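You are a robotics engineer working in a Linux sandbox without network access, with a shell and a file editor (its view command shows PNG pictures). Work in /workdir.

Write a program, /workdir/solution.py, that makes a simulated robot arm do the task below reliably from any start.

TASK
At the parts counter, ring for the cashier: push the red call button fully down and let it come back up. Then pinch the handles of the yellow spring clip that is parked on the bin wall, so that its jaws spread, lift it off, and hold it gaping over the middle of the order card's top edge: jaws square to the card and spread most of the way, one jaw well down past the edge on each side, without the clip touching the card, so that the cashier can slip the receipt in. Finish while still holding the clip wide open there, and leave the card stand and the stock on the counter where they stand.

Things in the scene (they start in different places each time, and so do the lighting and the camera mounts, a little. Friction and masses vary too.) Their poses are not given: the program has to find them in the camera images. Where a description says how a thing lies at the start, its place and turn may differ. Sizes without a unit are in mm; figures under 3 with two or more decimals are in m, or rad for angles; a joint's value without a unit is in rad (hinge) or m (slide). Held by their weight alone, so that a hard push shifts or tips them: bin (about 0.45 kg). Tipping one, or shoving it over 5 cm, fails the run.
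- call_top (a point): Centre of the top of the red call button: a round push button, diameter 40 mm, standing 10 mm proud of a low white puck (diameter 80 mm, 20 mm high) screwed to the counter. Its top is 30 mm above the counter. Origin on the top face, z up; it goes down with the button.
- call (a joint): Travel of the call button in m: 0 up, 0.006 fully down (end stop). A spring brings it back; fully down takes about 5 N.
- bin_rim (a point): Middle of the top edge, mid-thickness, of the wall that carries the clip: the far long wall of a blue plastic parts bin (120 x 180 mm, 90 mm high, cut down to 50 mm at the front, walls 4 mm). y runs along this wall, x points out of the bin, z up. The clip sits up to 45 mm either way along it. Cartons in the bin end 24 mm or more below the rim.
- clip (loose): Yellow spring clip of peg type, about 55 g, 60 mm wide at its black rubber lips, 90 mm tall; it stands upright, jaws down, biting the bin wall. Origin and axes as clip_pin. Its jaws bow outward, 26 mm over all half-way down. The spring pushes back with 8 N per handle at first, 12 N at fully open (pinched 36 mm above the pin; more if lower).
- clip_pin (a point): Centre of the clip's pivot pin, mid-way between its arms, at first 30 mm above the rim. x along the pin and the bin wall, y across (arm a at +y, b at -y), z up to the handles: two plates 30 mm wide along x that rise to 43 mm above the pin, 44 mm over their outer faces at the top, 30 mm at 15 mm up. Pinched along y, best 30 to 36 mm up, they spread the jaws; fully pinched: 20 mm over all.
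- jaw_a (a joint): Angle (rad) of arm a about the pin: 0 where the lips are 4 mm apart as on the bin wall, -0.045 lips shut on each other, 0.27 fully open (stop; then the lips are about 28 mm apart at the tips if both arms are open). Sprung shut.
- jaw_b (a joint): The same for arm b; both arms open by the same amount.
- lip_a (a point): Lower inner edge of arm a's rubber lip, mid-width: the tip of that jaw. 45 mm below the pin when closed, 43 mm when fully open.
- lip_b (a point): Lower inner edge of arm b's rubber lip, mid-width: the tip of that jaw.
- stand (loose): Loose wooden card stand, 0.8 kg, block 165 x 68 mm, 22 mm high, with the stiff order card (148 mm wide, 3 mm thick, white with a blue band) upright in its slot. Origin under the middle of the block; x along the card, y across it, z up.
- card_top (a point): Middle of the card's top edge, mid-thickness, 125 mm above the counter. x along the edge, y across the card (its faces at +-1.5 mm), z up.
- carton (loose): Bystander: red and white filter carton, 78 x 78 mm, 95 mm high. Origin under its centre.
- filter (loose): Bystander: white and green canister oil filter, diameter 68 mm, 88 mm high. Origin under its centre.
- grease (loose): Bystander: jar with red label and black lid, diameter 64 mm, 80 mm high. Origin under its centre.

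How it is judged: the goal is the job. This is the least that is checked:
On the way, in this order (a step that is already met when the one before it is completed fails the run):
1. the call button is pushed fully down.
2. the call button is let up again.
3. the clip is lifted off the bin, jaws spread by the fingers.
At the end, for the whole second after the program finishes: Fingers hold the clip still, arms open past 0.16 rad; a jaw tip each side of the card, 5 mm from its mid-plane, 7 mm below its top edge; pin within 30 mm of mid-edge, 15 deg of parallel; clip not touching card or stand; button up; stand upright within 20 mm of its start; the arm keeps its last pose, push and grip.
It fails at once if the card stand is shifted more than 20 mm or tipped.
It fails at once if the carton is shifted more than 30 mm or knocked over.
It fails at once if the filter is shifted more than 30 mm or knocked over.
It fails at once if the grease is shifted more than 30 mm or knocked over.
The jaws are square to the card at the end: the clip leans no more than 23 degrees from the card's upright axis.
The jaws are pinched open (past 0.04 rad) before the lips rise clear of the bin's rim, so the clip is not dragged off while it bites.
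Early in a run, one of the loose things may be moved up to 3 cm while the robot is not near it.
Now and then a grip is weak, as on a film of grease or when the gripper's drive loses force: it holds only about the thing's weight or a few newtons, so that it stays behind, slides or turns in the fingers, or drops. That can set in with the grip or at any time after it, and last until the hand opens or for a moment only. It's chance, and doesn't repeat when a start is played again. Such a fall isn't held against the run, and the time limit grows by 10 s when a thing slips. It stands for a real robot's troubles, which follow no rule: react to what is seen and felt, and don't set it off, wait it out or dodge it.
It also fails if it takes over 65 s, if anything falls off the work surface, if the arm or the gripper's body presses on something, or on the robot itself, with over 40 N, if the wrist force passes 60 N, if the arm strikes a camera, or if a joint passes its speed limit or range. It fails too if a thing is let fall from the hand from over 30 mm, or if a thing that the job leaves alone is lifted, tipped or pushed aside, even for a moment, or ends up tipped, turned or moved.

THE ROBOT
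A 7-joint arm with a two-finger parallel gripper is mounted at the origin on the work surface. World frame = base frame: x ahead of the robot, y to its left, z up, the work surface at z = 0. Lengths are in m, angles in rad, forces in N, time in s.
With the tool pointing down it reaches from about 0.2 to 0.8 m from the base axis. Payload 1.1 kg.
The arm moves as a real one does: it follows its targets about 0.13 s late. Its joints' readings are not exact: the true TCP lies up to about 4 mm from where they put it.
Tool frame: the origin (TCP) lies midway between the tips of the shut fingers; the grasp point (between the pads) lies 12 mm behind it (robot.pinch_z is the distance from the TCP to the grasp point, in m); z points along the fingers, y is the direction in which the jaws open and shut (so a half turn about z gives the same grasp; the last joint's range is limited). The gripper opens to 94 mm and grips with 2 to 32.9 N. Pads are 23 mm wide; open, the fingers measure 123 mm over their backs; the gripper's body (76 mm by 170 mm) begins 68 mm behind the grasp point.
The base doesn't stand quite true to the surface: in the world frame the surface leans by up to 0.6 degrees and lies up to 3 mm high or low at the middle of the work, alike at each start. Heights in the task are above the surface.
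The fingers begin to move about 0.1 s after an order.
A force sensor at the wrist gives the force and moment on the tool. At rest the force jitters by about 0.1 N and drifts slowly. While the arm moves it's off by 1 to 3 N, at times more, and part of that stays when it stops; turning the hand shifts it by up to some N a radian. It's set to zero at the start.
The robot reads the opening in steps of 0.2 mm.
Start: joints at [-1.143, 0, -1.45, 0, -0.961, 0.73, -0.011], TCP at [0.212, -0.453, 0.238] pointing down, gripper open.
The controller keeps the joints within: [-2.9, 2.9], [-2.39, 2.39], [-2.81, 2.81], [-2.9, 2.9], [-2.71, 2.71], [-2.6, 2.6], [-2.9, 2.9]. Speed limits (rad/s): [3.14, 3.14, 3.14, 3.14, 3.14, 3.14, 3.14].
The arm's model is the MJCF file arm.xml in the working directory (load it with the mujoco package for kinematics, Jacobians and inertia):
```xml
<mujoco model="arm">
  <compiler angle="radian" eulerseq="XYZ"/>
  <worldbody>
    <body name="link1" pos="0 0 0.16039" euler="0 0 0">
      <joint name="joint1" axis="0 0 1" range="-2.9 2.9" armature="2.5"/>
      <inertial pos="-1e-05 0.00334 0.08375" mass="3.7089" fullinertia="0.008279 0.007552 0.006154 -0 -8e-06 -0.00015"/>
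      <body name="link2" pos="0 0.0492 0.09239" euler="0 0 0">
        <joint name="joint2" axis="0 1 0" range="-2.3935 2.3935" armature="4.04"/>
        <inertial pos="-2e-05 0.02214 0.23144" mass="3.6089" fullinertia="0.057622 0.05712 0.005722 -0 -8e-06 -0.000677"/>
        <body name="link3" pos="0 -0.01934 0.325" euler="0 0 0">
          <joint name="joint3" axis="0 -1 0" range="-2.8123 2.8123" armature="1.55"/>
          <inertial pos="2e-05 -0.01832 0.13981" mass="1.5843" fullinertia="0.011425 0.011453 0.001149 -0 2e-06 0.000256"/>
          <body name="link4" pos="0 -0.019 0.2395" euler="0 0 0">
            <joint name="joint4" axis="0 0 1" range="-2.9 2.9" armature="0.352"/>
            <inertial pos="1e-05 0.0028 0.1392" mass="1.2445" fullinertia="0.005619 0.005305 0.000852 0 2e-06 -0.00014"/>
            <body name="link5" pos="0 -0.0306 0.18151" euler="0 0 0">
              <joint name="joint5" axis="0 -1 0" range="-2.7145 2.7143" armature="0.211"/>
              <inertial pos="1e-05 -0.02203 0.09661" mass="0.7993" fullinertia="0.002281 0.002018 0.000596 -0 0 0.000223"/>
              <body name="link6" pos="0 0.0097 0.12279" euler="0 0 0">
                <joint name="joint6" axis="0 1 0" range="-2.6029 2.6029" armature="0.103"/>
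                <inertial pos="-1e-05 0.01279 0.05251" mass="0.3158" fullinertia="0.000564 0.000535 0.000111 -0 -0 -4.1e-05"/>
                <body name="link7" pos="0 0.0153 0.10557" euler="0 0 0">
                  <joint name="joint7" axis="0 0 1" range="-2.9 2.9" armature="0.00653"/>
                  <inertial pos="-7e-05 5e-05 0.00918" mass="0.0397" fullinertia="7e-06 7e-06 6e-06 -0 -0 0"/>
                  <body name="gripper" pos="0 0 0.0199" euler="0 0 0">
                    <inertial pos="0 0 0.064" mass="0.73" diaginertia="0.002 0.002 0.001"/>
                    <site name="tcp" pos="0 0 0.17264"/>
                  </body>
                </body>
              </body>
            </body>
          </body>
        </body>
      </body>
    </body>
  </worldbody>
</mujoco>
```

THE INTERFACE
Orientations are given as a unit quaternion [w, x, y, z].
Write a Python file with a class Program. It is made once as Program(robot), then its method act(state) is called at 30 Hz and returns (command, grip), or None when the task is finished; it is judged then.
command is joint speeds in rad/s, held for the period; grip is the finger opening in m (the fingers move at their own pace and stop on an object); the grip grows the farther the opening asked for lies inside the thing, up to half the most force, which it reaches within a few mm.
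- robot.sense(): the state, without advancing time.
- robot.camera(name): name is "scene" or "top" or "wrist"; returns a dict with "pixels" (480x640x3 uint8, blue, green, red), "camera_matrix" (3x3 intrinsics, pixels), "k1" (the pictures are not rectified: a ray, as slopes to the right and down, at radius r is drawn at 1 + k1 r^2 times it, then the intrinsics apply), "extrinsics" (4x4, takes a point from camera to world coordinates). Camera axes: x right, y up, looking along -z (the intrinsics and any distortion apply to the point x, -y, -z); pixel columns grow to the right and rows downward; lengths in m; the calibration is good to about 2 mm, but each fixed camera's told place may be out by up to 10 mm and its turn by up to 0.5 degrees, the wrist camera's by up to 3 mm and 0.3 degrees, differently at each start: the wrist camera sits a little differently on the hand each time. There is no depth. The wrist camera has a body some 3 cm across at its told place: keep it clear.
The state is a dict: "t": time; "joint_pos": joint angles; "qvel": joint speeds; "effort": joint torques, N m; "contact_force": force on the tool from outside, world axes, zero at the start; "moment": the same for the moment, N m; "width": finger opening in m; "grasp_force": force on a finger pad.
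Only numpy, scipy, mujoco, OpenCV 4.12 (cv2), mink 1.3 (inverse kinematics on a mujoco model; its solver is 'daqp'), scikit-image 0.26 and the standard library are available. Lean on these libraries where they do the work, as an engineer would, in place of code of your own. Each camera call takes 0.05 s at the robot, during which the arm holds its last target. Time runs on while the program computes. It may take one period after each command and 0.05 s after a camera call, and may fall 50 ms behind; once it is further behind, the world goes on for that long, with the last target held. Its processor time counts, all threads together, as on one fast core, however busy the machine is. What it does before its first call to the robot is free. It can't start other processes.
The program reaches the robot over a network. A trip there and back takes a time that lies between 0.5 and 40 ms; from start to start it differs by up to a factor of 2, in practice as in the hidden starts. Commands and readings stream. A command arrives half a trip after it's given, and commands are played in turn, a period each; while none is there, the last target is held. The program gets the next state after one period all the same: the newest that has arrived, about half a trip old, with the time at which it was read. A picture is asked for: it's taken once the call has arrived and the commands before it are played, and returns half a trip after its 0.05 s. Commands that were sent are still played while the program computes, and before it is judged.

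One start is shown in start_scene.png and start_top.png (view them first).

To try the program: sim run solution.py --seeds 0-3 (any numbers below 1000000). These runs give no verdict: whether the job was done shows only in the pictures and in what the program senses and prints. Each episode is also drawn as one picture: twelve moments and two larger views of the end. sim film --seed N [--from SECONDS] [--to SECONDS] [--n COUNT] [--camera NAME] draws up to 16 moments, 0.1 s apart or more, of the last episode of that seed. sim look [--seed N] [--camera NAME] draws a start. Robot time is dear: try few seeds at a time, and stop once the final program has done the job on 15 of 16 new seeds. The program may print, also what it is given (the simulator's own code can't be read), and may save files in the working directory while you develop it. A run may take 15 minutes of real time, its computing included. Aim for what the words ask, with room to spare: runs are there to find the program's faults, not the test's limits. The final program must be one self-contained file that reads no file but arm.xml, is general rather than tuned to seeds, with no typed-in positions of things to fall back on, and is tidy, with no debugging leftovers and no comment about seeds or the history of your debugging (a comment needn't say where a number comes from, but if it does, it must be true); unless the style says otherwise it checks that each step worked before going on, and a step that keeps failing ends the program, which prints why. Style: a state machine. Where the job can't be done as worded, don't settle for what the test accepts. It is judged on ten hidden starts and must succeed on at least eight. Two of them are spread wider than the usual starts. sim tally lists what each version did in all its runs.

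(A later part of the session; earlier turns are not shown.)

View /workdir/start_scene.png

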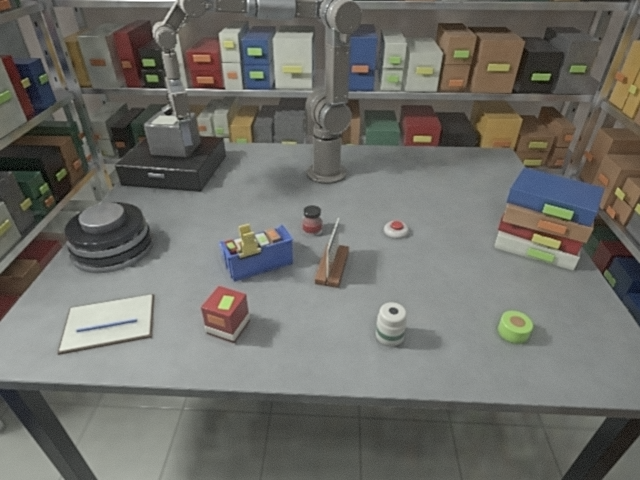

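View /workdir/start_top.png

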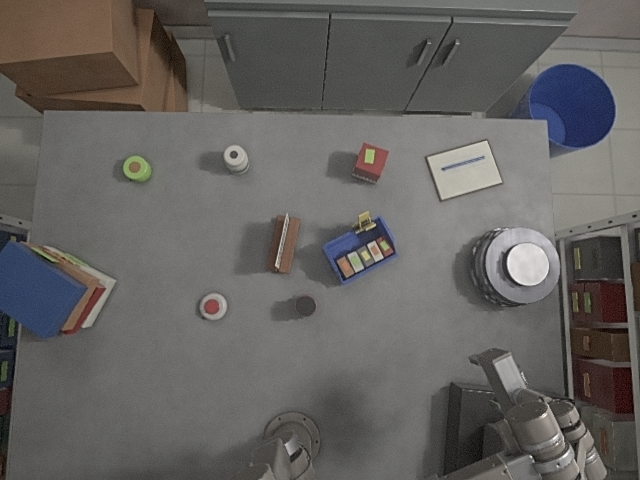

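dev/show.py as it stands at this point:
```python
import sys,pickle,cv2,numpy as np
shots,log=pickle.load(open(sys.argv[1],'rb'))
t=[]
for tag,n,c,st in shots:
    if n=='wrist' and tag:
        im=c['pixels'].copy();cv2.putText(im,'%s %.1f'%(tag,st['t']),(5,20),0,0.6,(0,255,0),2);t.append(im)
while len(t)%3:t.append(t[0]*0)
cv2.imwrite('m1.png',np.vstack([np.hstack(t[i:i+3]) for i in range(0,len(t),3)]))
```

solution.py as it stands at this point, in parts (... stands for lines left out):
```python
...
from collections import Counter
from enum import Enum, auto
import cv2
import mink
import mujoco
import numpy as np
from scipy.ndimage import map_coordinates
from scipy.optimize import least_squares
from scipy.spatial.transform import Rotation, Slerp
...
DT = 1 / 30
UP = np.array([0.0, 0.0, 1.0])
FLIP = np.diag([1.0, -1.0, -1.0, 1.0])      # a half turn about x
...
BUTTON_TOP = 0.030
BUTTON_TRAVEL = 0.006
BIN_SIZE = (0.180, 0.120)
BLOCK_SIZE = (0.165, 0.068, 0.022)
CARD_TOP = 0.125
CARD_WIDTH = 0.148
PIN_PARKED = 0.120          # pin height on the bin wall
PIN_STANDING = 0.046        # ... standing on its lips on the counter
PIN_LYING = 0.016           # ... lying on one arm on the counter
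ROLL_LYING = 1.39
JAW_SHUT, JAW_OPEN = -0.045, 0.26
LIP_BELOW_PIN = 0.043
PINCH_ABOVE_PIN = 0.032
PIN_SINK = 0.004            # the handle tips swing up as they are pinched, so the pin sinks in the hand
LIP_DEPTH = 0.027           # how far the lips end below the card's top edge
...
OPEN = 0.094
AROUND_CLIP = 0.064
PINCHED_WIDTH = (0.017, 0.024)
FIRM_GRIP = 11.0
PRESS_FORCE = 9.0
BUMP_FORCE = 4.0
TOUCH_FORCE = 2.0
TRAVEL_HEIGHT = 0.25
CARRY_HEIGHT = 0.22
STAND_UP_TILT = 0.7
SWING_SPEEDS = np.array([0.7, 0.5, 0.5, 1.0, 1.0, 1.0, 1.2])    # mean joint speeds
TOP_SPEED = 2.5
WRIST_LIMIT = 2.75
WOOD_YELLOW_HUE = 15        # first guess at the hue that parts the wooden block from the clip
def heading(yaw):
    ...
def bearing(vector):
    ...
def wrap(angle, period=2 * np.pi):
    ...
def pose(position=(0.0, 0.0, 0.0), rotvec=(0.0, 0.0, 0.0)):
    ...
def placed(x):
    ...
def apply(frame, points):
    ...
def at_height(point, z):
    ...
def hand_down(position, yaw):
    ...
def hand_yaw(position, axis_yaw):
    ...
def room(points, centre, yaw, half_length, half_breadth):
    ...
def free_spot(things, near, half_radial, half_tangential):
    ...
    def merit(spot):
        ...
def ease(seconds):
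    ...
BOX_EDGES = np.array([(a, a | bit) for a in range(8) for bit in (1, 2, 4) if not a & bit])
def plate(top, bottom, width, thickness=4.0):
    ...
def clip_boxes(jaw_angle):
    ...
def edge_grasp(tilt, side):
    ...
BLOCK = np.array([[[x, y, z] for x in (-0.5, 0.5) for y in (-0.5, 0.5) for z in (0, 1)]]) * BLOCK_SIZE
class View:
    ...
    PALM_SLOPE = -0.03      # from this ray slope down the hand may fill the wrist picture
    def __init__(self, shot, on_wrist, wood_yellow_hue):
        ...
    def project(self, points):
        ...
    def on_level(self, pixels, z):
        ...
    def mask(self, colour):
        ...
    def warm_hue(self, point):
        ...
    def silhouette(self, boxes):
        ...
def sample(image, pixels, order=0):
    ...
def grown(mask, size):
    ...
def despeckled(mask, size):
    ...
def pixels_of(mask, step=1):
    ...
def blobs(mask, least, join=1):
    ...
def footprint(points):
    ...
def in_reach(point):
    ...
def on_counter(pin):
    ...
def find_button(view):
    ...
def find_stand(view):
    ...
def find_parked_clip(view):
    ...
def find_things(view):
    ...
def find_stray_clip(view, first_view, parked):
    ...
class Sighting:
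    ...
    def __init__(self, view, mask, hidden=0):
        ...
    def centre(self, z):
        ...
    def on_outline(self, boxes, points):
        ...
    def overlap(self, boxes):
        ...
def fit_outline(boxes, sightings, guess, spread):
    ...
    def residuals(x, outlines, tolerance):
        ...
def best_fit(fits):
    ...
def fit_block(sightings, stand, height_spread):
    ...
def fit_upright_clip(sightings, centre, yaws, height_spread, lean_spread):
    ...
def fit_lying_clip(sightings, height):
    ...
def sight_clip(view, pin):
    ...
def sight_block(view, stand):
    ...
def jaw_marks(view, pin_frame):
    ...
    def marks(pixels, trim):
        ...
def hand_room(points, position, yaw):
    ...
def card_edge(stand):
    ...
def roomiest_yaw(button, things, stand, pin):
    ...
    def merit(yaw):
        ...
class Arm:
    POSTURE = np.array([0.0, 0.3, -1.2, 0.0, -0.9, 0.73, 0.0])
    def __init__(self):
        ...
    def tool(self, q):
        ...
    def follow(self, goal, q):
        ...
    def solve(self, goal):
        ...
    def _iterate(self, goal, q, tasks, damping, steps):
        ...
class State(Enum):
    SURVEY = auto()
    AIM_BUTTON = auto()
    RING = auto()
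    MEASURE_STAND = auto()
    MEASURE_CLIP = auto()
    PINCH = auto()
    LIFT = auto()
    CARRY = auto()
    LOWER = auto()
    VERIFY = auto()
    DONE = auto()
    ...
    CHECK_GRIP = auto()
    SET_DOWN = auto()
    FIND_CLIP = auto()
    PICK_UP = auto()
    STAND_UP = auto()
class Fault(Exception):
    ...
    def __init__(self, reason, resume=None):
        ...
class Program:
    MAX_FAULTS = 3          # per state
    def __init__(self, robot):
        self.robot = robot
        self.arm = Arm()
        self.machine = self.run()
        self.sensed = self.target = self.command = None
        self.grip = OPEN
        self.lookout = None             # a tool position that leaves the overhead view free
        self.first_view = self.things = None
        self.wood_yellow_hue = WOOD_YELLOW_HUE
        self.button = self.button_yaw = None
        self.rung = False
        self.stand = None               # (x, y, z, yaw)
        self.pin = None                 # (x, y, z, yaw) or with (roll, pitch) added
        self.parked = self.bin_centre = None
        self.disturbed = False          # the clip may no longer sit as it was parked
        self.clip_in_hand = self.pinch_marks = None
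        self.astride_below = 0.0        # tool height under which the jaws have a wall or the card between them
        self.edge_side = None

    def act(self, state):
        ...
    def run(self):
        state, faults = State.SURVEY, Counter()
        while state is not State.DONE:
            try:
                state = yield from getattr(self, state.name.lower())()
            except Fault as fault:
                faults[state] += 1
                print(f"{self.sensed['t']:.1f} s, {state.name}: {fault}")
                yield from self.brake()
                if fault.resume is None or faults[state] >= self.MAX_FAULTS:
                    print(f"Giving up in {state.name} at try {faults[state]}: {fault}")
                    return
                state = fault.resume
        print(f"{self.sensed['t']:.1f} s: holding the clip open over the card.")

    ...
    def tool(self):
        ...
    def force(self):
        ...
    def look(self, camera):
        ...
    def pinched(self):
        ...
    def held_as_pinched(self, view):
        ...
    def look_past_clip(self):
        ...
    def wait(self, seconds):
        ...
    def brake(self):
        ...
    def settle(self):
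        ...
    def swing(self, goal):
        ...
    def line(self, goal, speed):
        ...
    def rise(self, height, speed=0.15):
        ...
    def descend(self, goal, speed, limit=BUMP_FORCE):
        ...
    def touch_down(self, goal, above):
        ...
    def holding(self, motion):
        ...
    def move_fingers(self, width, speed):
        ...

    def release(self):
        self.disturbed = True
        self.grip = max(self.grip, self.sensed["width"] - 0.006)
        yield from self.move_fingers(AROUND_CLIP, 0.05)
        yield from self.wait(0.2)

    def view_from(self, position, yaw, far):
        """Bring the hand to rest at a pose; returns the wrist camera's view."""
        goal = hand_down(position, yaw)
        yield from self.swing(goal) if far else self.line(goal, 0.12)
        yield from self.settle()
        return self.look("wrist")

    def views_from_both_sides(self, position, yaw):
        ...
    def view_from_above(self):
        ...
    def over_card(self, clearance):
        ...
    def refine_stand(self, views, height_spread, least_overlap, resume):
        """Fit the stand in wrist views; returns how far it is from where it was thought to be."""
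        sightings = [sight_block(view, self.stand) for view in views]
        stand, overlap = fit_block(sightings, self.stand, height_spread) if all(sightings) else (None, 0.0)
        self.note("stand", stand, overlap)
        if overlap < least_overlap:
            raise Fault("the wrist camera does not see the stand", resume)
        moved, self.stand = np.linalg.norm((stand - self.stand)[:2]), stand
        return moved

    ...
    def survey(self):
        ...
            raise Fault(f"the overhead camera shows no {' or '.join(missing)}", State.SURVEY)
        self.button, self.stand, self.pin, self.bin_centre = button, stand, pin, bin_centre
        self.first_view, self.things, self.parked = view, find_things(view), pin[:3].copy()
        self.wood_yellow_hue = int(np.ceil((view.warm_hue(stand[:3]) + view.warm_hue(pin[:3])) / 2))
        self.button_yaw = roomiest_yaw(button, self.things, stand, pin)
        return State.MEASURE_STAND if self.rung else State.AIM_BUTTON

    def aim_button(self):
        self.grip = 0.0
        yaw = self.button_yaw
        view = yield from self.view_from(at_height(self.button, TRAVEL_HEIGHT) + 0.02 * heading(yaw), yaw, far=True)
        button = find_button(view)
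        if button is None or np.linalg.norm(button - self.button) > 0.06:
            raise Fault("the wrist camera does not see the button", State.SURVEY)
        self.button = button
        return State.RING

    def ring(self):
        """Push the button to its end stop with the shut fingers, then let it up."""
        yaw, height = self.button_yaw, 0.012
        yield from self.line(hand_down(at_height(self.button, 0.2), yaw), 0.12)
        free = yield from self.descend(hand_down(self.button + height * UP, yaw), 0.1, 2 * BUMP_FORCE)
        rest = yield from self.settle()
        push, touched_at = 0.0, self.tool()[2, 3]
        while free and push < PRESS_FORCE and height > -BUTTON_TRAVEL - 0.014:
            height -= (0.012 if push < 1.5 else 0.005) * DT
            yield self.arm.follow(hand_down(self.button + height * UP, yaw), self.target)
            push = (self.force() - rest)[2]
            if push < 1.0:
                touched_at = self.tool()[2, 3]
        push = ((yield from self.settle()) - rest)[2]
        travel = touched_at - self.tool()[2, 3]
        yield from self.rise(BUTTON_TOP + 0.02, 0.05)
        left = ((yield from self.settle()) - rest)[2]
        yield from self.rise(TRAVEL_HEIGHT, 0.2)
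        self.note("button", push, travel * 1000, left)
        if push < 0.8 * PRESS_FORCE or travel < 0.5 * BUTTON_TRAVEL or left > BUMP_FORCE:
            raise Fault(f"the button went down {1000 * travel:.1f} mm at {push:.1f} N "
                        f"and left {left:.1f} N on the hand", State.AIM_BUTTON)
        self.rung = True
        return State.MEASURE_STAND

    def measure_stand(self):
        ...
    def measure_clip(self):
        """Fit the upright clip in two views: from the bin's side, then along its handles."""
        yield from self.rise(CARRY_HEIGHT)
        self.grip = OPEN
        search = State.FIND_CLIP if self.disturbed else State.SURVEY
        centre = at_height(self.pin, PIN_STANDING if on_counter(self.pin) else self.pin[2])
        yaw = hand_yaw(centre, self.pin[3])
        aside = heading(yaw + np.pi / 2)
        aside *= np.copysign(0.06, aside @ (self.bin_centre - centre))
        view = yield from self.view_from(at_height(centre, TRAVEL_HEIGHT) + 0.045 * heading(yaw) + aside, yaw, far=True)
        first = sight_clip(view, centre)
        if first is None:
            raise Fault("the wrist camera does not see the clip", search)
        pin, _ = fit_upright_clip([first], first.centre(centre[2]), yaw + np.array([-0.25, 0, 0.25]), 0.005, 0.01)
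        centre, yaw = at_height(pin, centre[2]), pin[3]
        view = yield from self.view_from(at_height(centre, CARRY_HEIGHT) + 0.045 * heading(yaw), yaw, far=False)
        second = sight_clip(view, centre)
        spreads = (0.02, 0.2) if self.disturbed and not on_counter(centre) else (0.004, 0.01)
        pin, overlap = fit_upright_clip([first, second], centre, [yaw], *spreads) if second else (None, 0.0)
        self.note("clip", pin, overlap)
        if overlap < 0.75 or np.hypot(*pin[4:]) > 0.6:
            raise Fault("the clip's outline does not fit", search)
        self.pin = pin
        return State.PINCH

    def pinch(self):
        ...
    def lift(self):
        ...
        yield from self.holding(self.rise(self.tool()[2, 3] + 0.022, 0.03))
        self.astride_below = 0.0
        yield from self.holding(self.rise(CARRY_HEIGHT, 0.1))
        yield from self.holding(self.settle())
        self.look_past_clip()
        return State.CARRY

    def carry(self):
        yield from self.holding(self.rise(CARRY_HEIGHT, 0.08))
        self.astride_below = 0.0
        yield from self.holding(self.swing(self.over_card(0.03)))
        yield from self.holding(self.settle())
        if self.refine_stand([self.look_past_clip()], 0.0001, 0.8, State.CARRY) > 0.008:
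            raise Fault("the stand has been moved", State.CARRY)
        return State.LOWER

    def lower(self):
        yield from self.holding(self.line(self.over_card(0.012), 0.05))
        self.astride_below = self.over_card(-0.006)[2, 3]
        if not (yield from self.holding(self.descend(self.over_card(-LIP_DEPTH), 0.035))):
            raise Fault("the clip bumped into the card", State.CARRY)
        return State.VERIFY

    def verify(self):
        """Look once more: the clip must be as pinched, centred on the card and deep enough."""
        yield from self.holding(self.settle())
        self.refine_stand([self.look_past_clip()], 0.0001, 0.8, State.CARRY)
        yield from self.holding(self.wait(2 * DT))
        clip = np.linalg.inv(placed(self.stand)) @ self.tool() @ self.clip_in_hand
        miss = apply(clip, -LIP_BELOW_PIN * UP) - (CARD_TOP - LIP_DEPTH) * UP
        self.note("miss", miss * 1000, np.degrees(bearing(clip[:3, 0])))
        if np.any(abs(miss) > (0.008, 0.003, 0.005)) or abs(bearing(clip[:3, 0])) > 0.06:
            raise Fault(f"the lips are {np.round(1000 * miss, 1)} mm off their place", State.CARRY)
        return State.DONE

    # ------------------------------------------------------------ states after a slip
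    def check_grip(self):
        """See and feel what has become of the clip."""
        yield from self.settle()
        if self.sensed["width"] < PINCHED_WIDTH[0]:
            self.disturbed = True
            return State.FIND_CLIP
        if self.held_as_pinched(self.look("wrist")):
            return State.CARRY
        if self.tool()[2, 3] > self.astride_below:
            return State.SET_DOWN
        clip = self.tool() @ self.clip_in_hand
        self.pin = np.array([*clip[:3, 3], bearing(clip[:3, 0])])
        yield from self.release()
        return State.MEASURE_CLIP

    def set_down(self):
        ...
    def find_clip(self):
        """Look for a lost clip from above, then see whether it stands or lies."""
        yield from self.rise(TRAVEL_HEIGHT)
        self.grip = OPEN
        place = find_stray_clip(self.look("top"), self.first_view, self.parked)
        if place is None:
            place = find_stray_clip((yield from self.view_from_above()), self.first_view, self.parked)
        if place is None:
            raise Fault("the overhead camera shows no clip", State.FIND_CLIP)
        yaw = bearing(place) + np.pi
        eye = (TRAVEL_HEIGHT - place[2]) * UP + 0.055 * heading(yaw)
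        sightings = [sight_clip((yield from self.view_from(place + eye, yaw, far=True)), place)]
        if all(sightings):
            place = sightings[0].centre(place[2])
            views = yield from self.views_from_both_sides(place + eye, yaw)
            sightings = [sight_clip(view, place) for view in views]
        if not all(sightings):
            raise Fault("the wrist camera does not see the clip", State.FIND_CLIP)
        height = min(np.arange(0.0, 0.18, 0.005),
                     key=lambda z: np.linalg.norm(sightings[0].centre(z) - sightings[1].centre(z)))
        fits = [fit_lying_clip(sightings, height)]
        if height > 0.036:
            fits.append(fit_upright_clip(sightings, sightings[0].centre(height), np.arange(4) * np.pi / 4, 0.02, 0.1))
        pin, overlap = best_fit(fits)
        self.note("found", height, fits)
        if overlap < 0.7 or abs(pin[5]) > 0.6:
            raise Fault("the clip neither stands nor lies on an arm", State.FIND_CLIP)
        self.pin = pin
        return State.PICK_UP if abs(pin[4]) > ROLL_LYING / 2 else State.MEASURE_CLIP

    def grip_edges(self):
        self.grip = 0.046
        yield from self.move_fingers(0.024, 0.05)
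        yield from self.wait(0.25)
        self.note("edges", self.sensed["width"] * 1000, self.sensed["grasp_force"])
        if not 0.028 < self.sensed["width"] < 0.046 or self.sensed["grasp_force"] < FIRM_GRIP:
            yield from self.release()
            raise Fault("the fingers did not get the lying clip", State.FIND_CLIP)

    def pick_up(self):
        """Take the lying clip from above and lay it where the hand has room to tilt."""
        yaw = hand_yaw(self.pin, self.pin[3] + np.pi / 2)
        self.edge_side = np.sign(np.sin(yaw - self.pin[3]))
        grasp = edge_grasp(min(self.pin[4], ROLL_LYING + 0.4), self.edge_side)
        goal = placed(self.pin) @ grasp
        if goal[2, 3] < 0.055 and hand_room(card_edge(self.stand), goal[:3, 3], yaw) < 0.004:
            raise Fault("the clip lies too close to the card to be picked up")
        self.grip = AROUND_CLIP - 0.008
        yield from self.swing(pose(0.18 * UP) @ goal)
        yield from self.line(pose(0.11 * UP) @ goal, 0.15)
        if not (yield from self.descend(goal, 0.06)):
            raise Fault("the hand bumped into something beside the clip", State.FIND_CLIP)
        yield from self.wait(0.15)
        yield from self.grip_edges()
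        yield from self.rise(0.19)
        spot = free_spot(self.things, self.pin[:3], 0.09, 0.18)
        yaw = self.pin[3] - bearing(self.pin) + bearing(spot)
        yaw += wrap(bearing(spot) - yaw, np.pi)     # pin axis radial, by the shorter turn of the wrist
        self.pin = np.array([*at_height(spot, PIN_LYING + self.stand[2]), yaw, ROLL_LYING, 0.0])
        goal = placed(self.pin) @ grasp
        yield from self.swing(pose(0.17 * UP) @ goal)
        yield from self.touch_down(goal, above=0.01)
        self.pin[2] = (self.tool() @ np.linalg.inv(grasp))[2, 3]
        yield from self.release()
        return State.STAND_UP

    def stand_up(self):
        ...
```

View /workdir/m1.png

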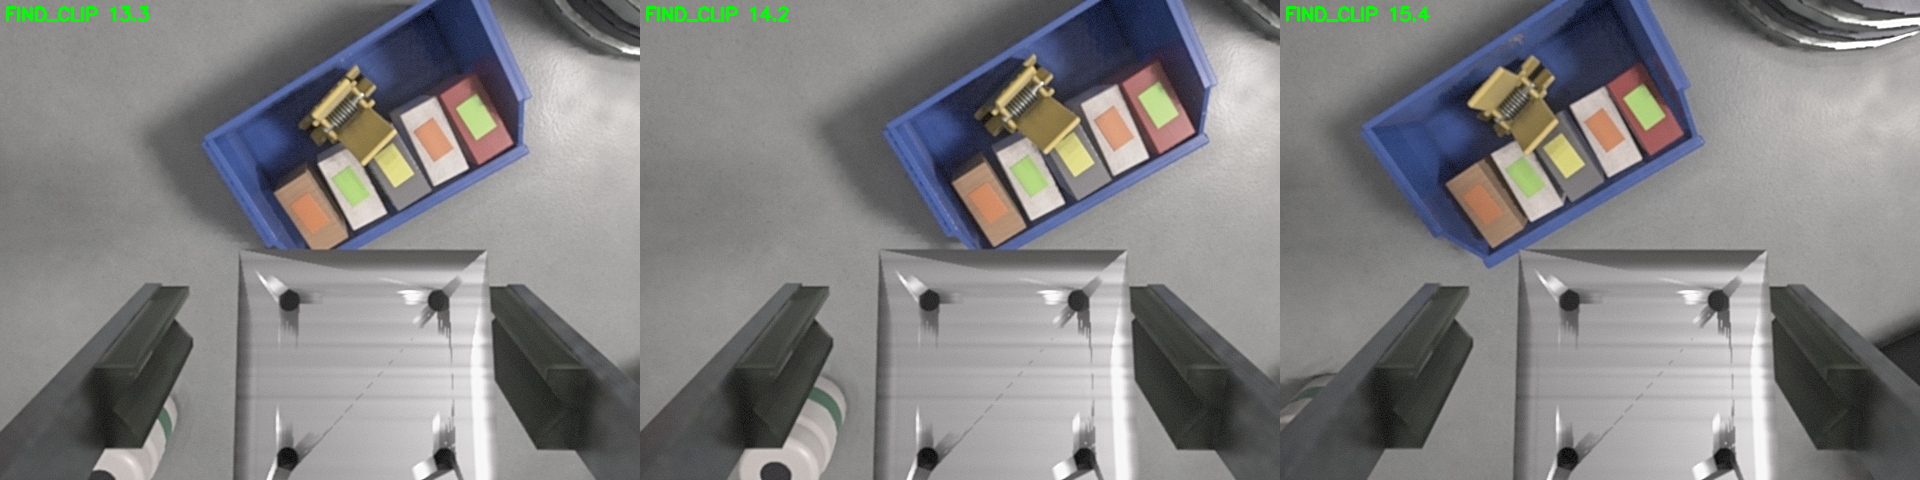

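```bash
cd /workdir; python - <<'E'
exec(open('dev/ed.py').read())
sub('''        self.pin = pin
        return State.PICK_UP if''','''        if pin[2] < 0.075 and np.linalg.norm((pin[:3] - self.bin_centre)[:2]) < 0.065:
            raise Fault("the clip has fallen down among the cartons in the bin")
        self.pin = pin
        return State.PICK_UP if''')
save()
E
cat solution.py dev/hooks.py - > dev/dbg.py <<'E'
_Q=Program
class Program(_Q):
    once=False
    def survey(s):
        s.rung=True
        return (yield from _P.survey(s))
    def lift(s):
        if s.once: return (yield from _P.lift(s))
        s.once=True
        yield from s.rise(s.tool()[2,3]+0.026,0.03)
        inward=heading(s.pin[3]+np.pi/2); inward*=np.sign(inward@(s.bin_centre-s.pin[:3]))
        rim=at_height(s.pin,0.093)
        yield from s.move_fingers(0.046,0.04)
        yield from s.line(pose(rim,np.cross(UP,inward)*0.45)@pose(-rim-0.005*UP+0.003*inward)@s.arm.tool(s.target),0.04); yield from s.wait(0.3)
        s.grip=OPEN; yield from s.wait(0.3); yield from s.rise(0.25); s.disturbed=True
        return State.FIND_CLIP
E
sim run dev/dbg.py --seeds 12;  python dev/show.py dev/runs/r_378287.pkl
```

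```text
seed 12: ran (20.17 s, 0.6 s of it while the program computed)
  peaks (forces smoothed over 0.04 s; joint_speed as a share of its limit): {'wrist_N': 1.26, 'joint_speed': 0.68}
  printed:
       2.0 stand [ 0.6091 -0.0482  0.      3.1635] 0.972
       4.0 stand [ 0.6083 -0.048   0.0054  3.1642] 0.985
       6.6 clip [ 0.4475 -0.1993  0.1211  4.1727 -0.0004  0.0002] 0.94
       10.1 pinch 19.84 [3.8014 0.1948 3.9279]
       18.1 found 0.055 [(array([ 0.4171, -0.1591,  0.0481,  4.4643,  0.8072, -0.0242]), np.float64(0.7743806009488666)), (array([ 0.4316, -0.163 ,  0.0543,  1.2807, -0.2277, -0.0024]), np.float64(0.7457600986740672))]
    18.1 s, FIND_CLIP: the clip has fallen down among the cartons in the bin
    Giving up in FIND_CLIP at try 1: the clip has fallen down among the cartons in the bin
       18.8 end w=0.0939 F=0.0
       saved /workdir/dev/runs/r_378287.pkl button [0.4011 0.398  0.03  ]
seed 12 drawn, picture: /workdir/pics/film_31_12.png
1 run
```

```bash
cd /workdir; python - <<'E'
exec(open('dev/ed.py').read())
span('''        if overlap < 0.7 or abs(pin[5])''','''        self.pin = pin
        return State.PICK_UP''','''        if pin[2] < 0.075 and np.linalg.norm((pin[:3] - self.bin_centre)[:2]) < 0.065:
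            raise Fault("the clip has fallen down among the cartons in the bin")
        if overlap < 0.78 or abs(pin[5]) > 0.6:
            raise Fault("the clip neither stands nor lies on an arm", State.FIND_CLIP)
''')
s=''.join(l for l in s.splitlines(True) if 'self.note(' not in l)
sub('''        print(f"{self.sensed['t']:.1f} s: holding the clip open over the card.")
''','')
sub('''            raise Fault(f"the lips are {np.round(1000 * miss, 1)} mm off their place", State.CARRY)
''','''            raise Fault(f"the lips are {np.round(1000 * miss, 1)} mm off their place", State.CARRY)
        print(f"{self.sensed['t']:.1f} s: holding the clip over the card, handles {1000 * self.sensed['width']:.1f} mm "
              f"apart, lips {1000 * (LIP_DEPTH - miss[2]):.0f} mm below the edge and {1000 * abs(miss[1]):.1f} mm off centre.")
''')
sub('''        self.edge_side = None
''','''        self.edge_side = None           # finger order of the grasp on a lying clip
''')
sub('''    def grip_edges(self):
''','''    def grip_edges(self):
        """Close on the side edges of the lying clip's upper jaws."""
''')
sub('''    def carry(self):
''','''    def carry(self):
        """Bring the clip above the card and check that the stand is still where it was."""
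''')
sub('''    def lower(self):
''','''    def lower(self):
        """Line up with the card and lower the jaws past its edge."""
''')
sub('''    def aim_button(self):
''','''    def aim_button(self):
        """Shut the fingers and find the button with the wrist camera."""
''')
sub('''        """See and feel what has become of the clip."""''','''        """See and feel what has become of the clip. Astride a wall or the card, it can be let go there."""''')
# grip_edges is a motion helper, not a state
i=s.index('    def grip_edges'); j=s.index('    def pick_up'); blk=s[i:j]; s=s[:i]+s[j:]
sub('    def view_from(self',blk+'    def view_from(self')
save()
E
python -m pyflakes solution.py 2>/dev/null; awk 'length>120{print FILENAME": "FNR": "length}' solution.py; wc -l solution.py; sed -n 1,150p solution.py
```

```text
solution.py: 904: 127
1009 solution.py
"""Ring the call button, then hold the spring clip gaping over the order card.

The overhead camera gives rough places. The wrist camera refines each one just
before it is used, by fitting the outline of a box model to a colour mask.
Program is a state machine: every state is a generator that yields one joint
target per control period and returns the next state, or raises a Fault that
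names the state to go on in.
"""
from collections import Counter
from enum import Enum, auto

import cv2
import mink
import mujoco
import numpy as np
from scipy.ndimage import map_coordinates
from scipy.optimize import least_squares
from scipy.spatial.transform import Rotation, Slerp

cv2.setNumThreads(1)

DT = 1 / 30
UP = np.array([0.0, 0.0, 1.0])
FLIP = np.diag([1.0, -1.0, -1.0, 1.0])      # a half turn about x

# The things, in m and rad.
BUTTON_TOP = 0.030
BUTTON_TRAVEL = 0.006
BIN_SIZE = (0.180, 0.120)
BLOCK_SIZE = (0.165, 0.068, 0.022)
CARD_TOP = 0.125
CARD_WIDTH = 0.148
PIN_PARKED = 0.120          # pin height on the bin wall
PIN_STANDING = 0.046        # ... standing on its lips on the counter
PIN_LYING = 0.016           # ... lying on one arm on the counter
ROLL_LYING = 1.39
JAW_SHUT, JAW_OPEN = -0.045, 0.26
LIP_BELOW_PIN = 0.043
PINCH_ABOVE_PIN = 0.032
PIN_SINK = 0.004            # the handle tips swing up as they are pinched, so the pin sinks in the hand
LIP_DEPTH = 0.027           # how far the lips end below the card's top edge

# The hand, in m, rad, s and N.
OPEN = 0.094
AROUND_CLIP = 0.064
PINCHED_WIDTH = (0.017, 0.024)
FIRM_GRIP = 11.0
PRESS_FORCE = 9.0
BUMP_FORCE = 4.0
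TOUCH_FORCE = 2.0
TRAVEL_HEIGHT = 0.25
CARRY_HEIGHT = 0.22
STAND_UP_TILT = 0.7
SWING_SPEEDS = np.array([0.7, 0.5, 0.5, 1.0, 1.0, 1.0, 1.2])    # mean joint speeds
TOP_SPEED = 2.5
WRIST_LIMIT = 2.75

WOOD_YELLOW_HUE = 15        # first guess at the hue that parts the wooden block from the clip


# ---------------------------------------------------------------- geometry

def heading(yaw):
    return np.array([np.cos(yaw), np.sin(yaw), 0.0])


def bearing(vector):
    return np.arctan2(vector[1], vector[0])


def wrap(angle, period=2 * np.pi):
    return (angle + period / 2) % period - period / 2


def pose(position=(0.0, 0.0, 0.0), rotvec=(0.0, 0.0, 0.0)):
    frame = np.eye(4)
    frame[:3, :3] = cv2.Rodrigues(np.array(rotvec, float))[0]
    frame[:3, 3] = position
    return frame


def placed(x):
    """Pose for the parameters (x, y, z, yaw) or (x, y, z, yaw, roll, pitch)."""
    frame = pose(x[:3], x[3] * UP)
    return frame if len(x) == 4 else frame @ pose(rotvec=(x[4], 0, 0)) @ pose(rotvec=(0, x[5], 0))


def apply(frame, points):
    return points @ frame[:3, :3].T + frame[:3, 3]


def at_height(point, z):
    return np.array([point[0], point[1], z])


def hand_down(position, yaw):
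    """Tool pose with the fingers pointing down and the tool's x axis at yaw."""
    return pose(position, yaw * UP) @ FLIP


def hand_yaw(position, axis_yaw):
    """Of the two hand yaws along an axis, the one that turns the last joint least."""
    neutral = bearing(position) + np.pi
    return neutral + wrap(axis_yaw - neutral, np.pi)


def room(points, centre, yaw, half_length, half_breadth):
    """Least level distance from the points to a rectangle."""
    x, y = ((points - centre) @ heading(yaw + turn) for turn in (0, np.pi / 2))
    return np.hypot(np.maximum(abs(x) - half_length, 0), np.maximum(abs(y) - half_breadth, 0)).min(initial=1.0)


def free_spot(things, near, half_radial, half_tangential):
    """The place on the counter nearest a point where a rectangle fits with room to spare."""
    def merit(spot):
        spare = room(things, spot, bearing(spot), half_radial, half_tangential)
        return min(spare, 0.045) - 0.03 * np.linalg.norm((spot - near)[:2])

    return max((radius * heading(yaw) for radius in np.arange(0.33, 0.62, 0.04)
                for yaw in np.arange(-1.0, 1.25, 0.1)), key=merit)


def ease(seconds):
    """Minimum-jerk progress from 0 to 1, one value per period."""
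    steps = int(np.ceil(seconds / DT))
    u = np.arange(1, steps + 1) / steps
    return np.minimum(u ** 3 * (10 - 15 * u + 6 * u ** 2), 1.0)


# ---------------------------------------------------------------- box models

BOX_EDGES = np.array([(a, a | bit) for a in range(8) for bit in (1, 2, 4) if not a & bit])


def plate(top, bottom, width, thickness=4.0):
    """Corners in m of a plate whose outer face runs between two (y, z) points in mm."""
    top, bottom = np.array(top, float), np.array(bottom, float)
    along = (top - bottom) / np.linalg.norm(top - bottom)
    inward = np.array([-along[1], along[0]])
    return np.array([[x, *(end + depth * inward)] for x in (-width / 2, width / 2)
                     for end in (top, bottom) for depth in (0, thickness)]) / 1000


def clip_boxes(jaw_angle):
    """The yellow parts of the clip in the pin's frame: handle, hub, upper and lower jaw."""
    arm = np.array([plate((22, 42), (11.2, 0), 30), plate((11.2, 4), (11.2, -3), 30, 11.2),
                    plate((11.2, 2), (13, -24), 38), plate((13, -24), (8, -41), 58)])
    arm = apply(pose(rotvec=(jaw_angle, 0, 0)), arm)
    return np.concatenate([arm, arm * [-1, -1, 1]])
```

```bash
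cd /workdir; python - <<'E'
exec(open('dev/ed.py').read())
sub('''        print(f"{self.sensed['t']:.1f} s: holding the clip over the card, handles {1000 * self.sensed['width']:.1f} mm "
              f"apart, lips {1000 * (LIP_DEPTH - miss[2]):.0f} mm below the edge and {1000 * abs(miss[1]):.1f} mm off centre.")
''','''        print(f"{self.sensed['t']:.1f} s: holding the clip over the card, "
              f"handles {1000 * self.sensed['width']:.1f} mm across, lips {1000 * (LIP_DEPTH - miss[2]):.0f} mm "
              f"below the edge and {1000 * abs(miss[1]):.1f} mm off centre.")
''')
save()
E
cat > dev/t14.py <<'E'
import sys;sys.path.insert(0,'.')
from solution import *
p=Program(None)
def play(g):
    v=[0*p.target]
    for q in g: v.append((q-p.target)/DT);p.target=q
    v=np.array(v);return round(abs(v).max(),2),round(abs(np.diff(v,axis=0)).max()/DT,1)
for r in (0.3,0.72,0.75,0.78,0.8):
    y=np.pi/2;o=[]
    p.target=p.arm.solve(hand_down([r,0,.25],y))
    for x,z in((r+.05,.25),(r-.05,.25),(r+.05,.25),(r,.22),(r,.14),(r,.22),(r,.03),(r,.25)):
        G=hand_down([x,0,z],y);o.append((*map(float,play(p.line(G,.12))),float(round(abs(p.arm.tool(p.target)-G).max(),3))))
    print(r,o)
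E
python dev/t14.py
```

```text
0.3 [(0.64, 4.5, 0.0), (0.68, 2.5, 0.0), (0.68, 2.5, 0.0), (0.59, 3.7, 0.0), (0.45, 2.1, 0.0), (0.48, 2.3, 0.0), (0.43, 0.9, 0.0), (0.45, 0.8, 0.0)]
0.72 [(1.14, 8.8, 0.0), (1.06, 4.6, 0.0), (1.08, 4.6, 0.0), (1.24, 8.9, 0.0), (0.42, 2.0, 0.0), (0.44, 2.2, 0.0), (0.37, 0.9, 0.0), (0.4, 0.9, 0.0)]
0.75 [(1.84, 17.0, 0.0), (1.55, 8.5, 0.0), (1.55, 8.6, 0.0), (2.04, 16.1, 0.0), (0.53, 2.6, 0.0), (0.56, 2.9, 0.0), (0.46, 1.1, 0.0), (0.51, 1.1, 0.0)]
0.78 [(7.21, 210.2, 0.011), (1.93, 30.2, 0.0), (3.9, 179.8, 0.012), (2.41, 28.7, 0.0), (0.44, 2.2, 0.0), (0.46, 2.4, 0.0), (0.36, 0.9, 0.0), (0.42, 1.0, 0.0)]
0.8 [(8.27, 455.5, 0.03), (2.26, 37.0, 0.0), (42.08, 1555.9, 0.064), (0.61, 4.8, 0.0), (0.55, 3.0, 0.0), (0.55, 3.0, 0.0), (0.42, 1.1, 0.0), (0.5, 1.3, 0.0)]
```

```bash
cd /workdir; python - <<'E'
exec(open('dev/ed.py').read())
sub('''        goal = hand_down(position, yaw)
        yield from self.swing(goal) if''','''        within_reach = position * min(1.0, VIEW_REACH / np.hypot(position[0], position[1]))
        goal = hand_down(at_height(within_reach, position[2]), yaw)
        yield from self.swing(goal) if''')
sub('''STAND_UP_TILT = 0.7
''','''VIEW_REACH = 0.78           # farther out at travel height the arm is nearly straight
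STAND_UP_TILT = 0.7
''')
save()
E
md5sum solution.py; sim run solution.py --seeds 2000-2003; sim run solution.py --seeds 2004-2007
```

```text
a81a1cec1dfa56ded63862dfe66fa6ab  solution.py
seed 2000: ran (29.27 s)
  peaks (forces smoothed over 0.04 s; joint_speed as a share of its limit): {'wrist_N': 11.48, 'joint_speed': 0.71}
  printed:
    28.0 s: holding the clip over the card, handles 19.8 mm across, lips 26 mm below the edge and 0.3 mm off centre.
seed 2001: ran (24.32 s)
  peaks (forces smoothed over 0.04 s; joint_speed as a share of its limit): {'wrist_N': 11.52, 'joint_speed': 0.5}
  printed:
    23.0 s: holding the clip over the card, handles 20.0 mm across, lips 26 mm below the edge and 0.1 mm off centre.
seed 2002: ran (27.07 s)
  peaks (forces smoothed over 0.04 s; joint_speed as a share of its limit): {'wrist_N': 13.19, 'joint_speed': 0.71}
  printed:
    25.8 s: holding the clip over the card, handles 19.8 mm across, lips 26 mm below the edge and 0.2 mm off centre.
seed 2003: ran (27.71 s)
  peaks (forces smoothed over 0.04 s; joint_speed as a share of its limit): {'wrist_N': 14.2, 'joint_speed': 0.63}
  printed:
    26.4 s: holding the clip over the card, handles 20.0 mm across, lips 26 mm below the edge and 0.4 mm off centre.
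seed 2000 drawn, picture: /workdir/pics/film_35_2000.png
seed 2001 drawn, picture: /workdir/pics/film_35_2001.png
seed 2002 drawn, picture: /workdir/pics/film_35_2002.png
seed 2003 drawn, picture: /workdir/pics/film_35_2003.png
4 run
seed 2004: ran (27.9 s)
  peaks (forces smoothed over 0.04 s; joint_speed as a share of its limit): {'wrist_N': 11.91, 'joint_speed': 0.7}
  printed:
    26.6 s: holding the clip over the card, handles 20.0 mm across, lips 26 mm below the edge and 0.2 mm off centre.
seed 2005: ran (27.03 s, 0.06 s of it while the program computed)
  peaks (forces smoothed over 0.04 s; joint_speed as a share of its limit): {'wrist_N': 11.64, 'joint_speed': 0.45}
  printed:
    25.7 s: holding the clip over the card, handles 20.2 mm across, lips 26 mm below the edge and 0.3 mm off centre.
seed 2006: ran (26.84 s)
  peaks (forces smoothed over 0.04 s; joint_speed as a share of its limit): {'wrist_N': 13.26, 'joint_speed': 0.41}
  printed:
    25.5 s: holding the clip over the card, handles 20.2 mm across, lips 26 mm below the edge and 0.2 mm off centre.
seed 2007: ran (26.28 s)
  peaks (forces smoothed over 0.04 s; joint_speed as a share of its limit): {'wrist_N': 11.86, 'joint_speed': 0.51}
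  printed:
    25.0 s: holding the clip over the card, handles 20.0 mm across, lips 26 mm below the edge and 0.0 mm off centre.
seed 2004 drawn, picture: /workdir/pics/film_39_2004.png
seed 2005 drawn, picture: /workdir/pics/film_39_2005.png
seed 2006 drawn, picture: /workdir/pics/film_39_2006.png
seed 2007 drawn, picture: /workdir/pics/film_39_2007.png
4 run
```

```bash
cd /workdir; sim run solution.py --seeds 2008-2011 | grep -v drawn; sim run solution.py --seeds 2012-2015 | grep -v drawn; python - <<'E'
import cv2,glob,numpy as np
f=[glob.glob(f'pics/film_*_{s}.png')[0] for s in range(2000,2016)]
im=[cv2.imread(x) for x in f]
t=[np.hstack([i[715:945,230:380],cv2.resize(i[60:190,60:270],(340,230),interpolation=2)*0+cv2.resize(i[510:640,960:1170],(340,230),interpolation=2)]) for i in im]
cv2.imwrite('m1.png',np.vstack([np.hstack(t[i:i+4]) for i in range(0,16,4)]))
# first against last scene frame
d=[cv2.resize(cv2.absdiff(i[60:200,30:290],i[510:650,930:1190]),(490,264),interpolation=2)*1 for i in im]
cv2.imwrite('m2.png',np.clip(np.vstack([np.hstack(d[i:i+4]) for i in range(0,16,4)]).astype(int)*3,0,255).astype(np.uint8))
E
```

View /workdir/m1.png

View /workdir/m2.png

```text
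seed 2008: ran (25.94 s)
  peaks (forces smoothed over 0.04 s; joint_speed as a share of its limit): {'wrist_N': 11.61, 'joint_speed': 0.65}
  printed:
    24.6 s: holding the clip over the card, handles 19.7 mm across, lips 26 mm below the edge and 0.3 mm off centre.
seed 2009: ran (28.09 s)
  peaks (forces smoothed over 0.04 s; joint_speed as a share of its limit): {'wrist_N': 13.67, 'joint_speed': 0.7}
  printed:
    26.8 s: holding the clip over the card, handles 19.7 mm across, lips 26 mm below the edge and 0.5 mm off centre.
seed 2010: ran (27.28 s)
  peaks (forces smoothed over 0.04 s; joint_speed as a share of its limit): {'wrist_N': 13.14, 'joint_speed': 0.7}
  printed:
    26.0 s: holding the clip over the card, handles 19.7 mm across, lips 26 mm below the edge and 0.4 mm off centre.
seed 2011: ran (27.07 s, 0.07 s of it while the program computed)
  peaks (forces smoothed over 0.04 s; joint_speed as a share of its limit): {'wrist_N': 14.32, 'joint_speed': 0.41}
  printed:
    25.8 s: holding the clip over the card, handles 19.8 mm across, lips 26 mm below the edge and 0.1 mm off centre.
4 run
seed 2012: ran (24.81 s, 0.06 s of it while the program computed)
  peaks (forces smoothed over 0.04 s; joint_speed as a share of its limit): {'wrist_N': 11.46, 'joint_speed': 0.6}
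  printed:
    23.5 s: holding the clip over the card, handles 19.7 mm across, lips 26 mm below the edge and 0.1 mm off centre.
seed 2013: ran (26.06 s)
  peaks (forces smoothed over 0.04 s; joint_speed as a share of its limit): {'wrist_N': 11.97, 'joint_speed': 0.59}
  printed:
    24.8 s: holding the clip over the card, handles 19.8 mm across, lips 26 mm below the edge and 0.5 mm off centre.
seed 2014: ran (26.67 s)
  peaks (forces smoothed over 0.04 s; joint_speed as a share of its limit): {'wrist_N': 14.04, 'joint_speed': 0.59}
  printed:
    25.4 s: holding the clip over the card, handles 19.8 mm across, lips 26 mm below the edge and 0.4 mm off centre.
seed 2015: ran (27.27 s, 0.06 s of it while the program computed)
  peaks (forces smoothed over 0.04 s; joint_speed as a share of its limit): {'wrist_N': 13.52, 'joint_speed': 0.49}
  printed:
    26.0 s: holding the clip over the card, handles 19.8 mm across, lips 26 mm below the edge and 0.1 mm off centre.
4 run
```

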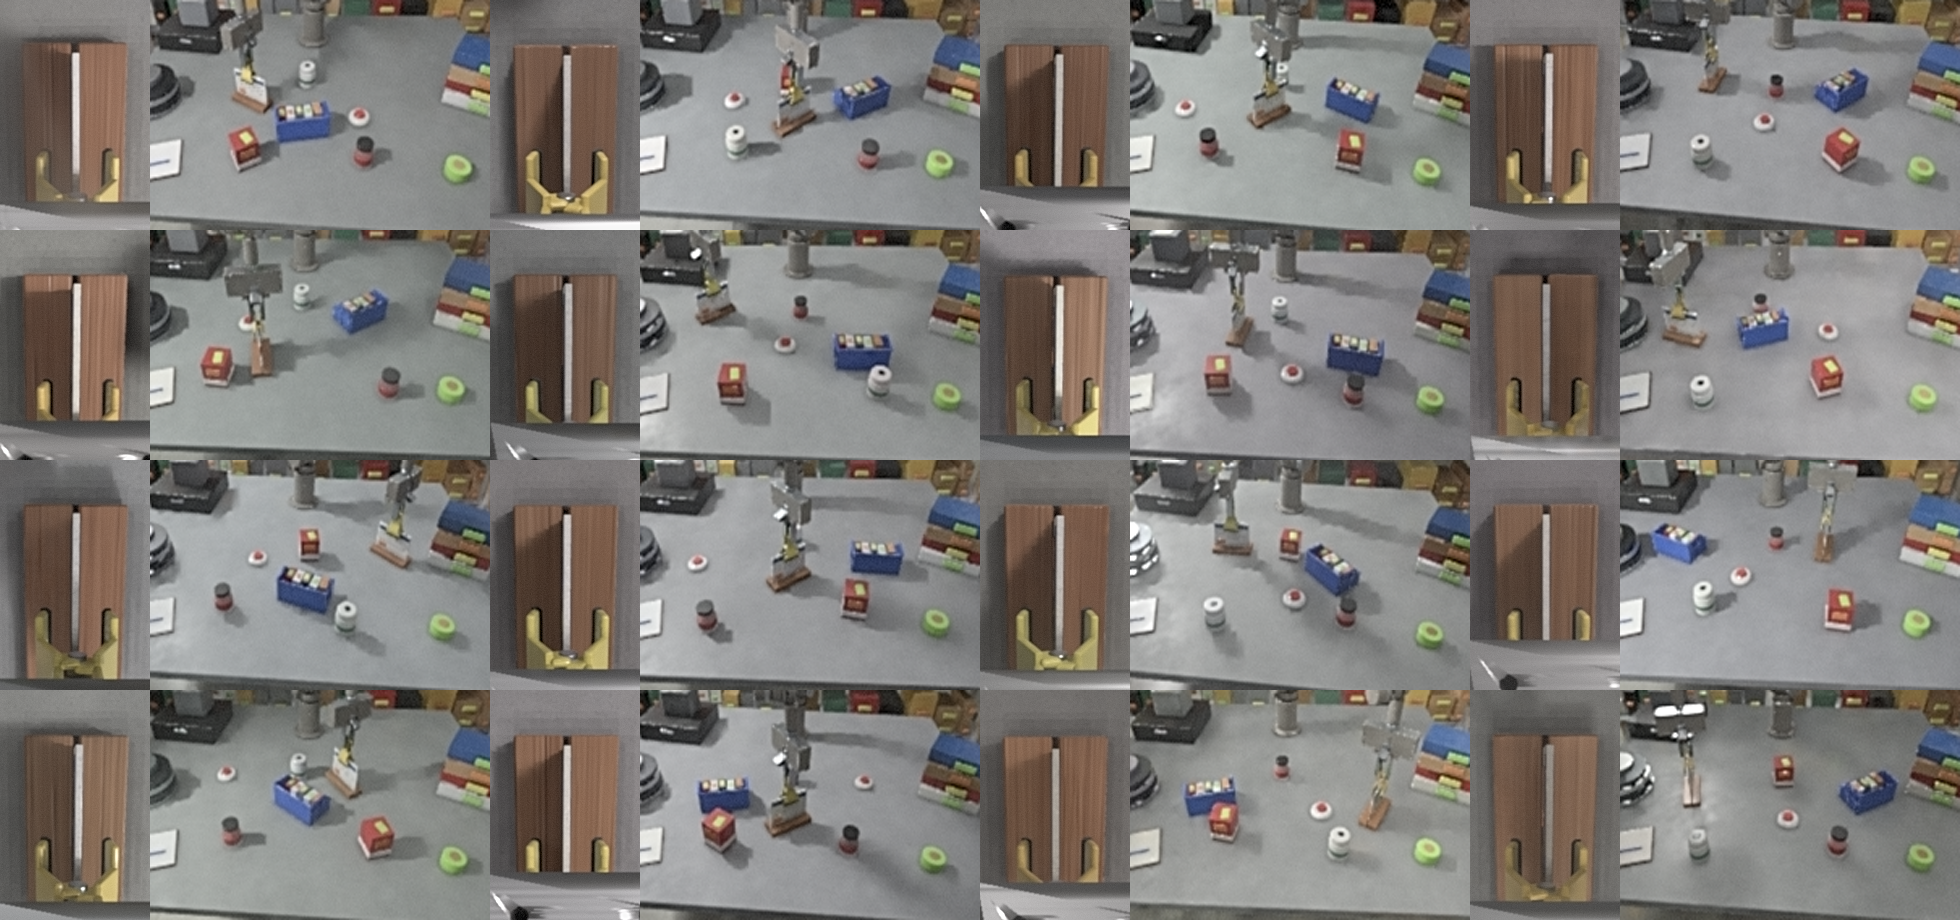

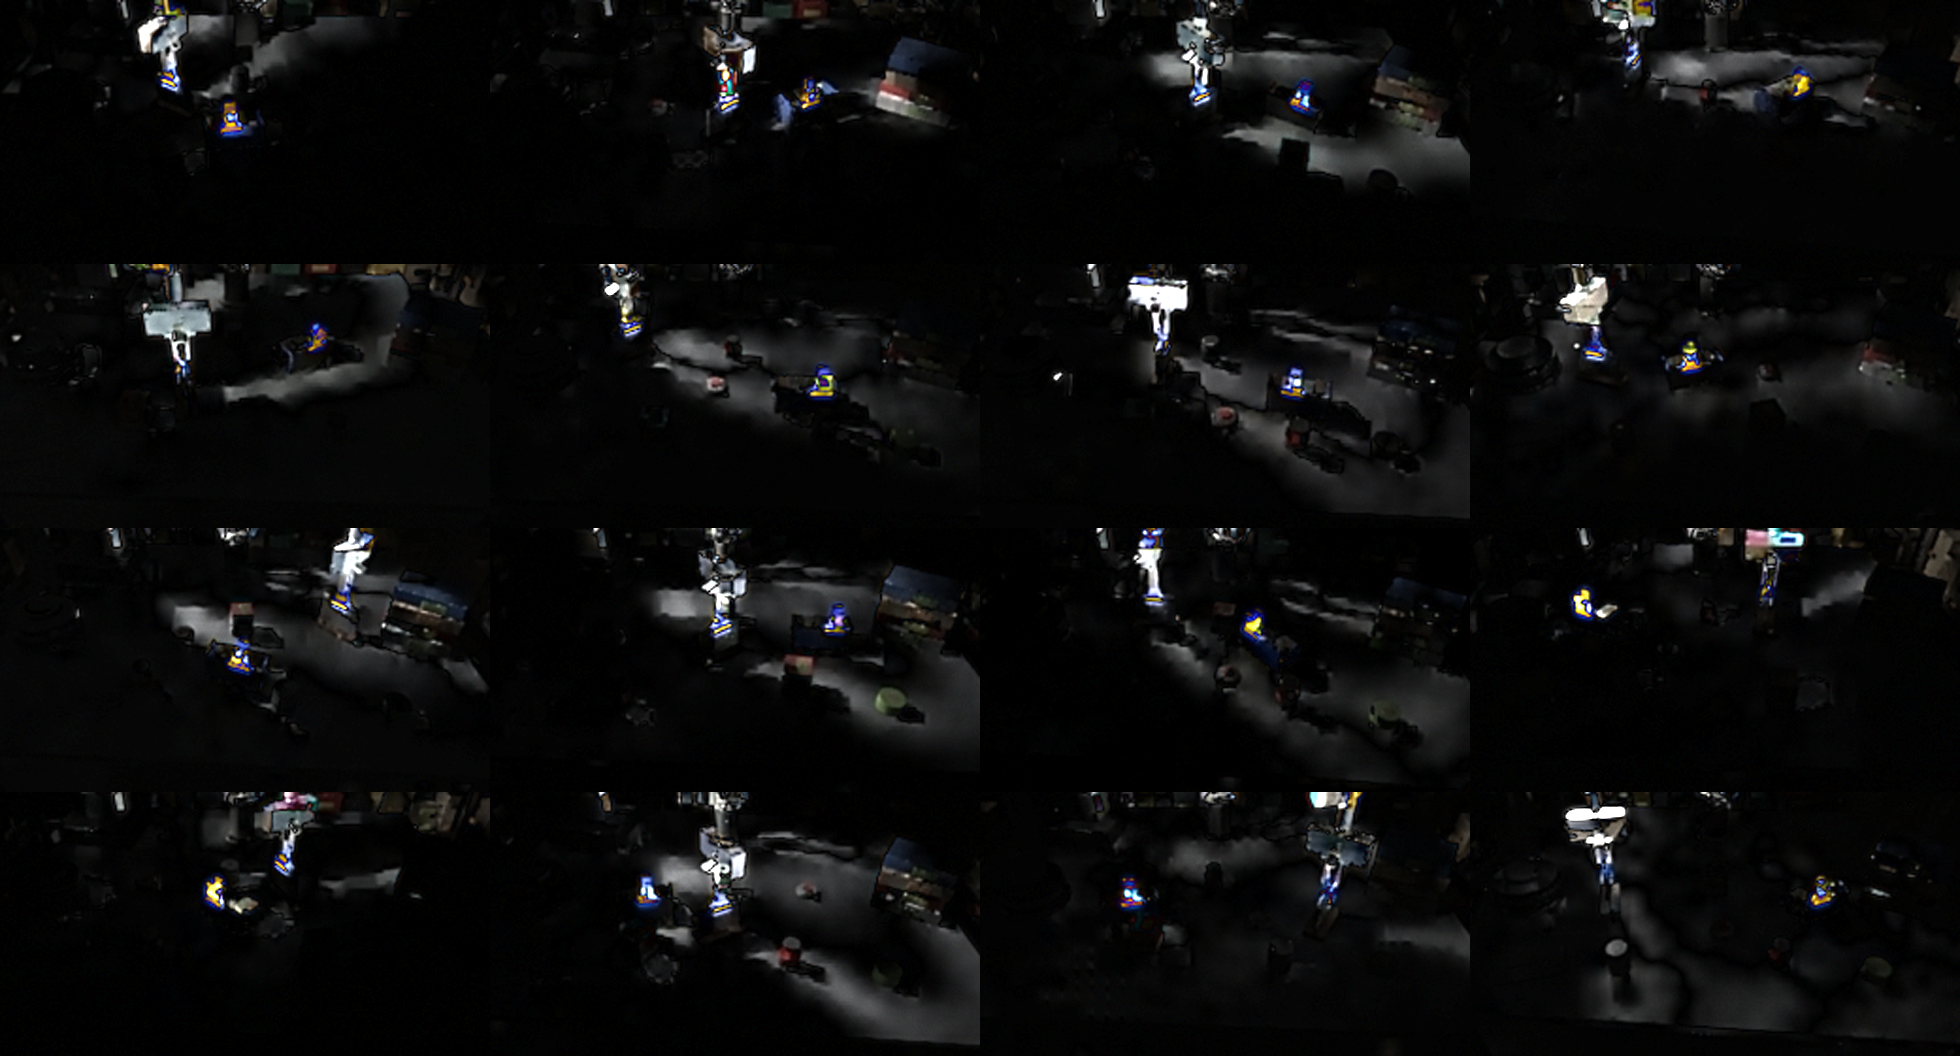

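```bash
cd /workdir; md5sum solution.py; sim tally | tail -30; grep -n -i 'seed\|note(\|snap\|pickle\|debug' solution.py; rm -f m1.png m2.png
```

```text
a81a1cec1dfa56ded63862dfe66fa6ab  solution.py
versions 1-9: 15 runs
version 10, dev/dbg.py: 1 runs, on seeds 6; peak wrist force 19 N, highest fall 134 mm, largest shift of a thing to be left alone 0 mm
version 11, dev/dbg.py: 1 runs, on seeds 5; peak wrist force 5 N, highest fall 0 mm, largest shift of a thing to be left alone 0 mm
version 12, dev/dbg.py: 1 runs, on seeds 7; peak wrist force 1 N, highest fall 0 mm, largest shift of a thing to be left alone 1 mm
version 13, dev/dbg.py: 1 runs, on seeds 9; peak wrist force 2 N, highest fall 0 mm, largest shift of a thing to be left alone 0 mm
version 14, dev/dbg.py: 6 runs, on seeds 108,118,142,156,158-159; peak wrist force 14 N, highest fall 0 mm, largest shift of a thing to be left alone 0 mm
version 15, dev/dbg.py: 1 runs, on seeds 158; peak wrist force 12 N, highest fall 0 mm, largest shift of a thing to be left alone 0 mm
version 16, dev/dbg.py: 1 runs, on seeds 11; peak wrist force 1 N, highest fall 0 mm, largest shift of a thing to be left alone 0 mm
version 17, dev/dbg.py: 1 runs, on seeds 12; peak wrist force 1 N, highest fall 48 mm, largest shift of a thing to be left alone 0 mm
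version 18, dev/dbg.py: 1 runs, on seeds 12; peak wrist force 18 N, highest fall 48 mm, largest shift of a thing to be left alone 0 mm
version 19, dev/dbg.py: 1 runs, on seeds 13; peak wrist force 2 N, highest fall 33 mm, largest shift of a thing to be left alone 1 mm
version 20, dev/dbg.py: 1 runs, on seeds 12; peak wrist force 1 N, highest fall 67 mm, largest shift of a thing to be left alone 0 mm
version 21, solution.py as it stands: 16 runs, on seeds 2000-2015; peak wrist force 14 N, highest fall 0 mm, largest shift of a thing to be left alone 0 mm
```

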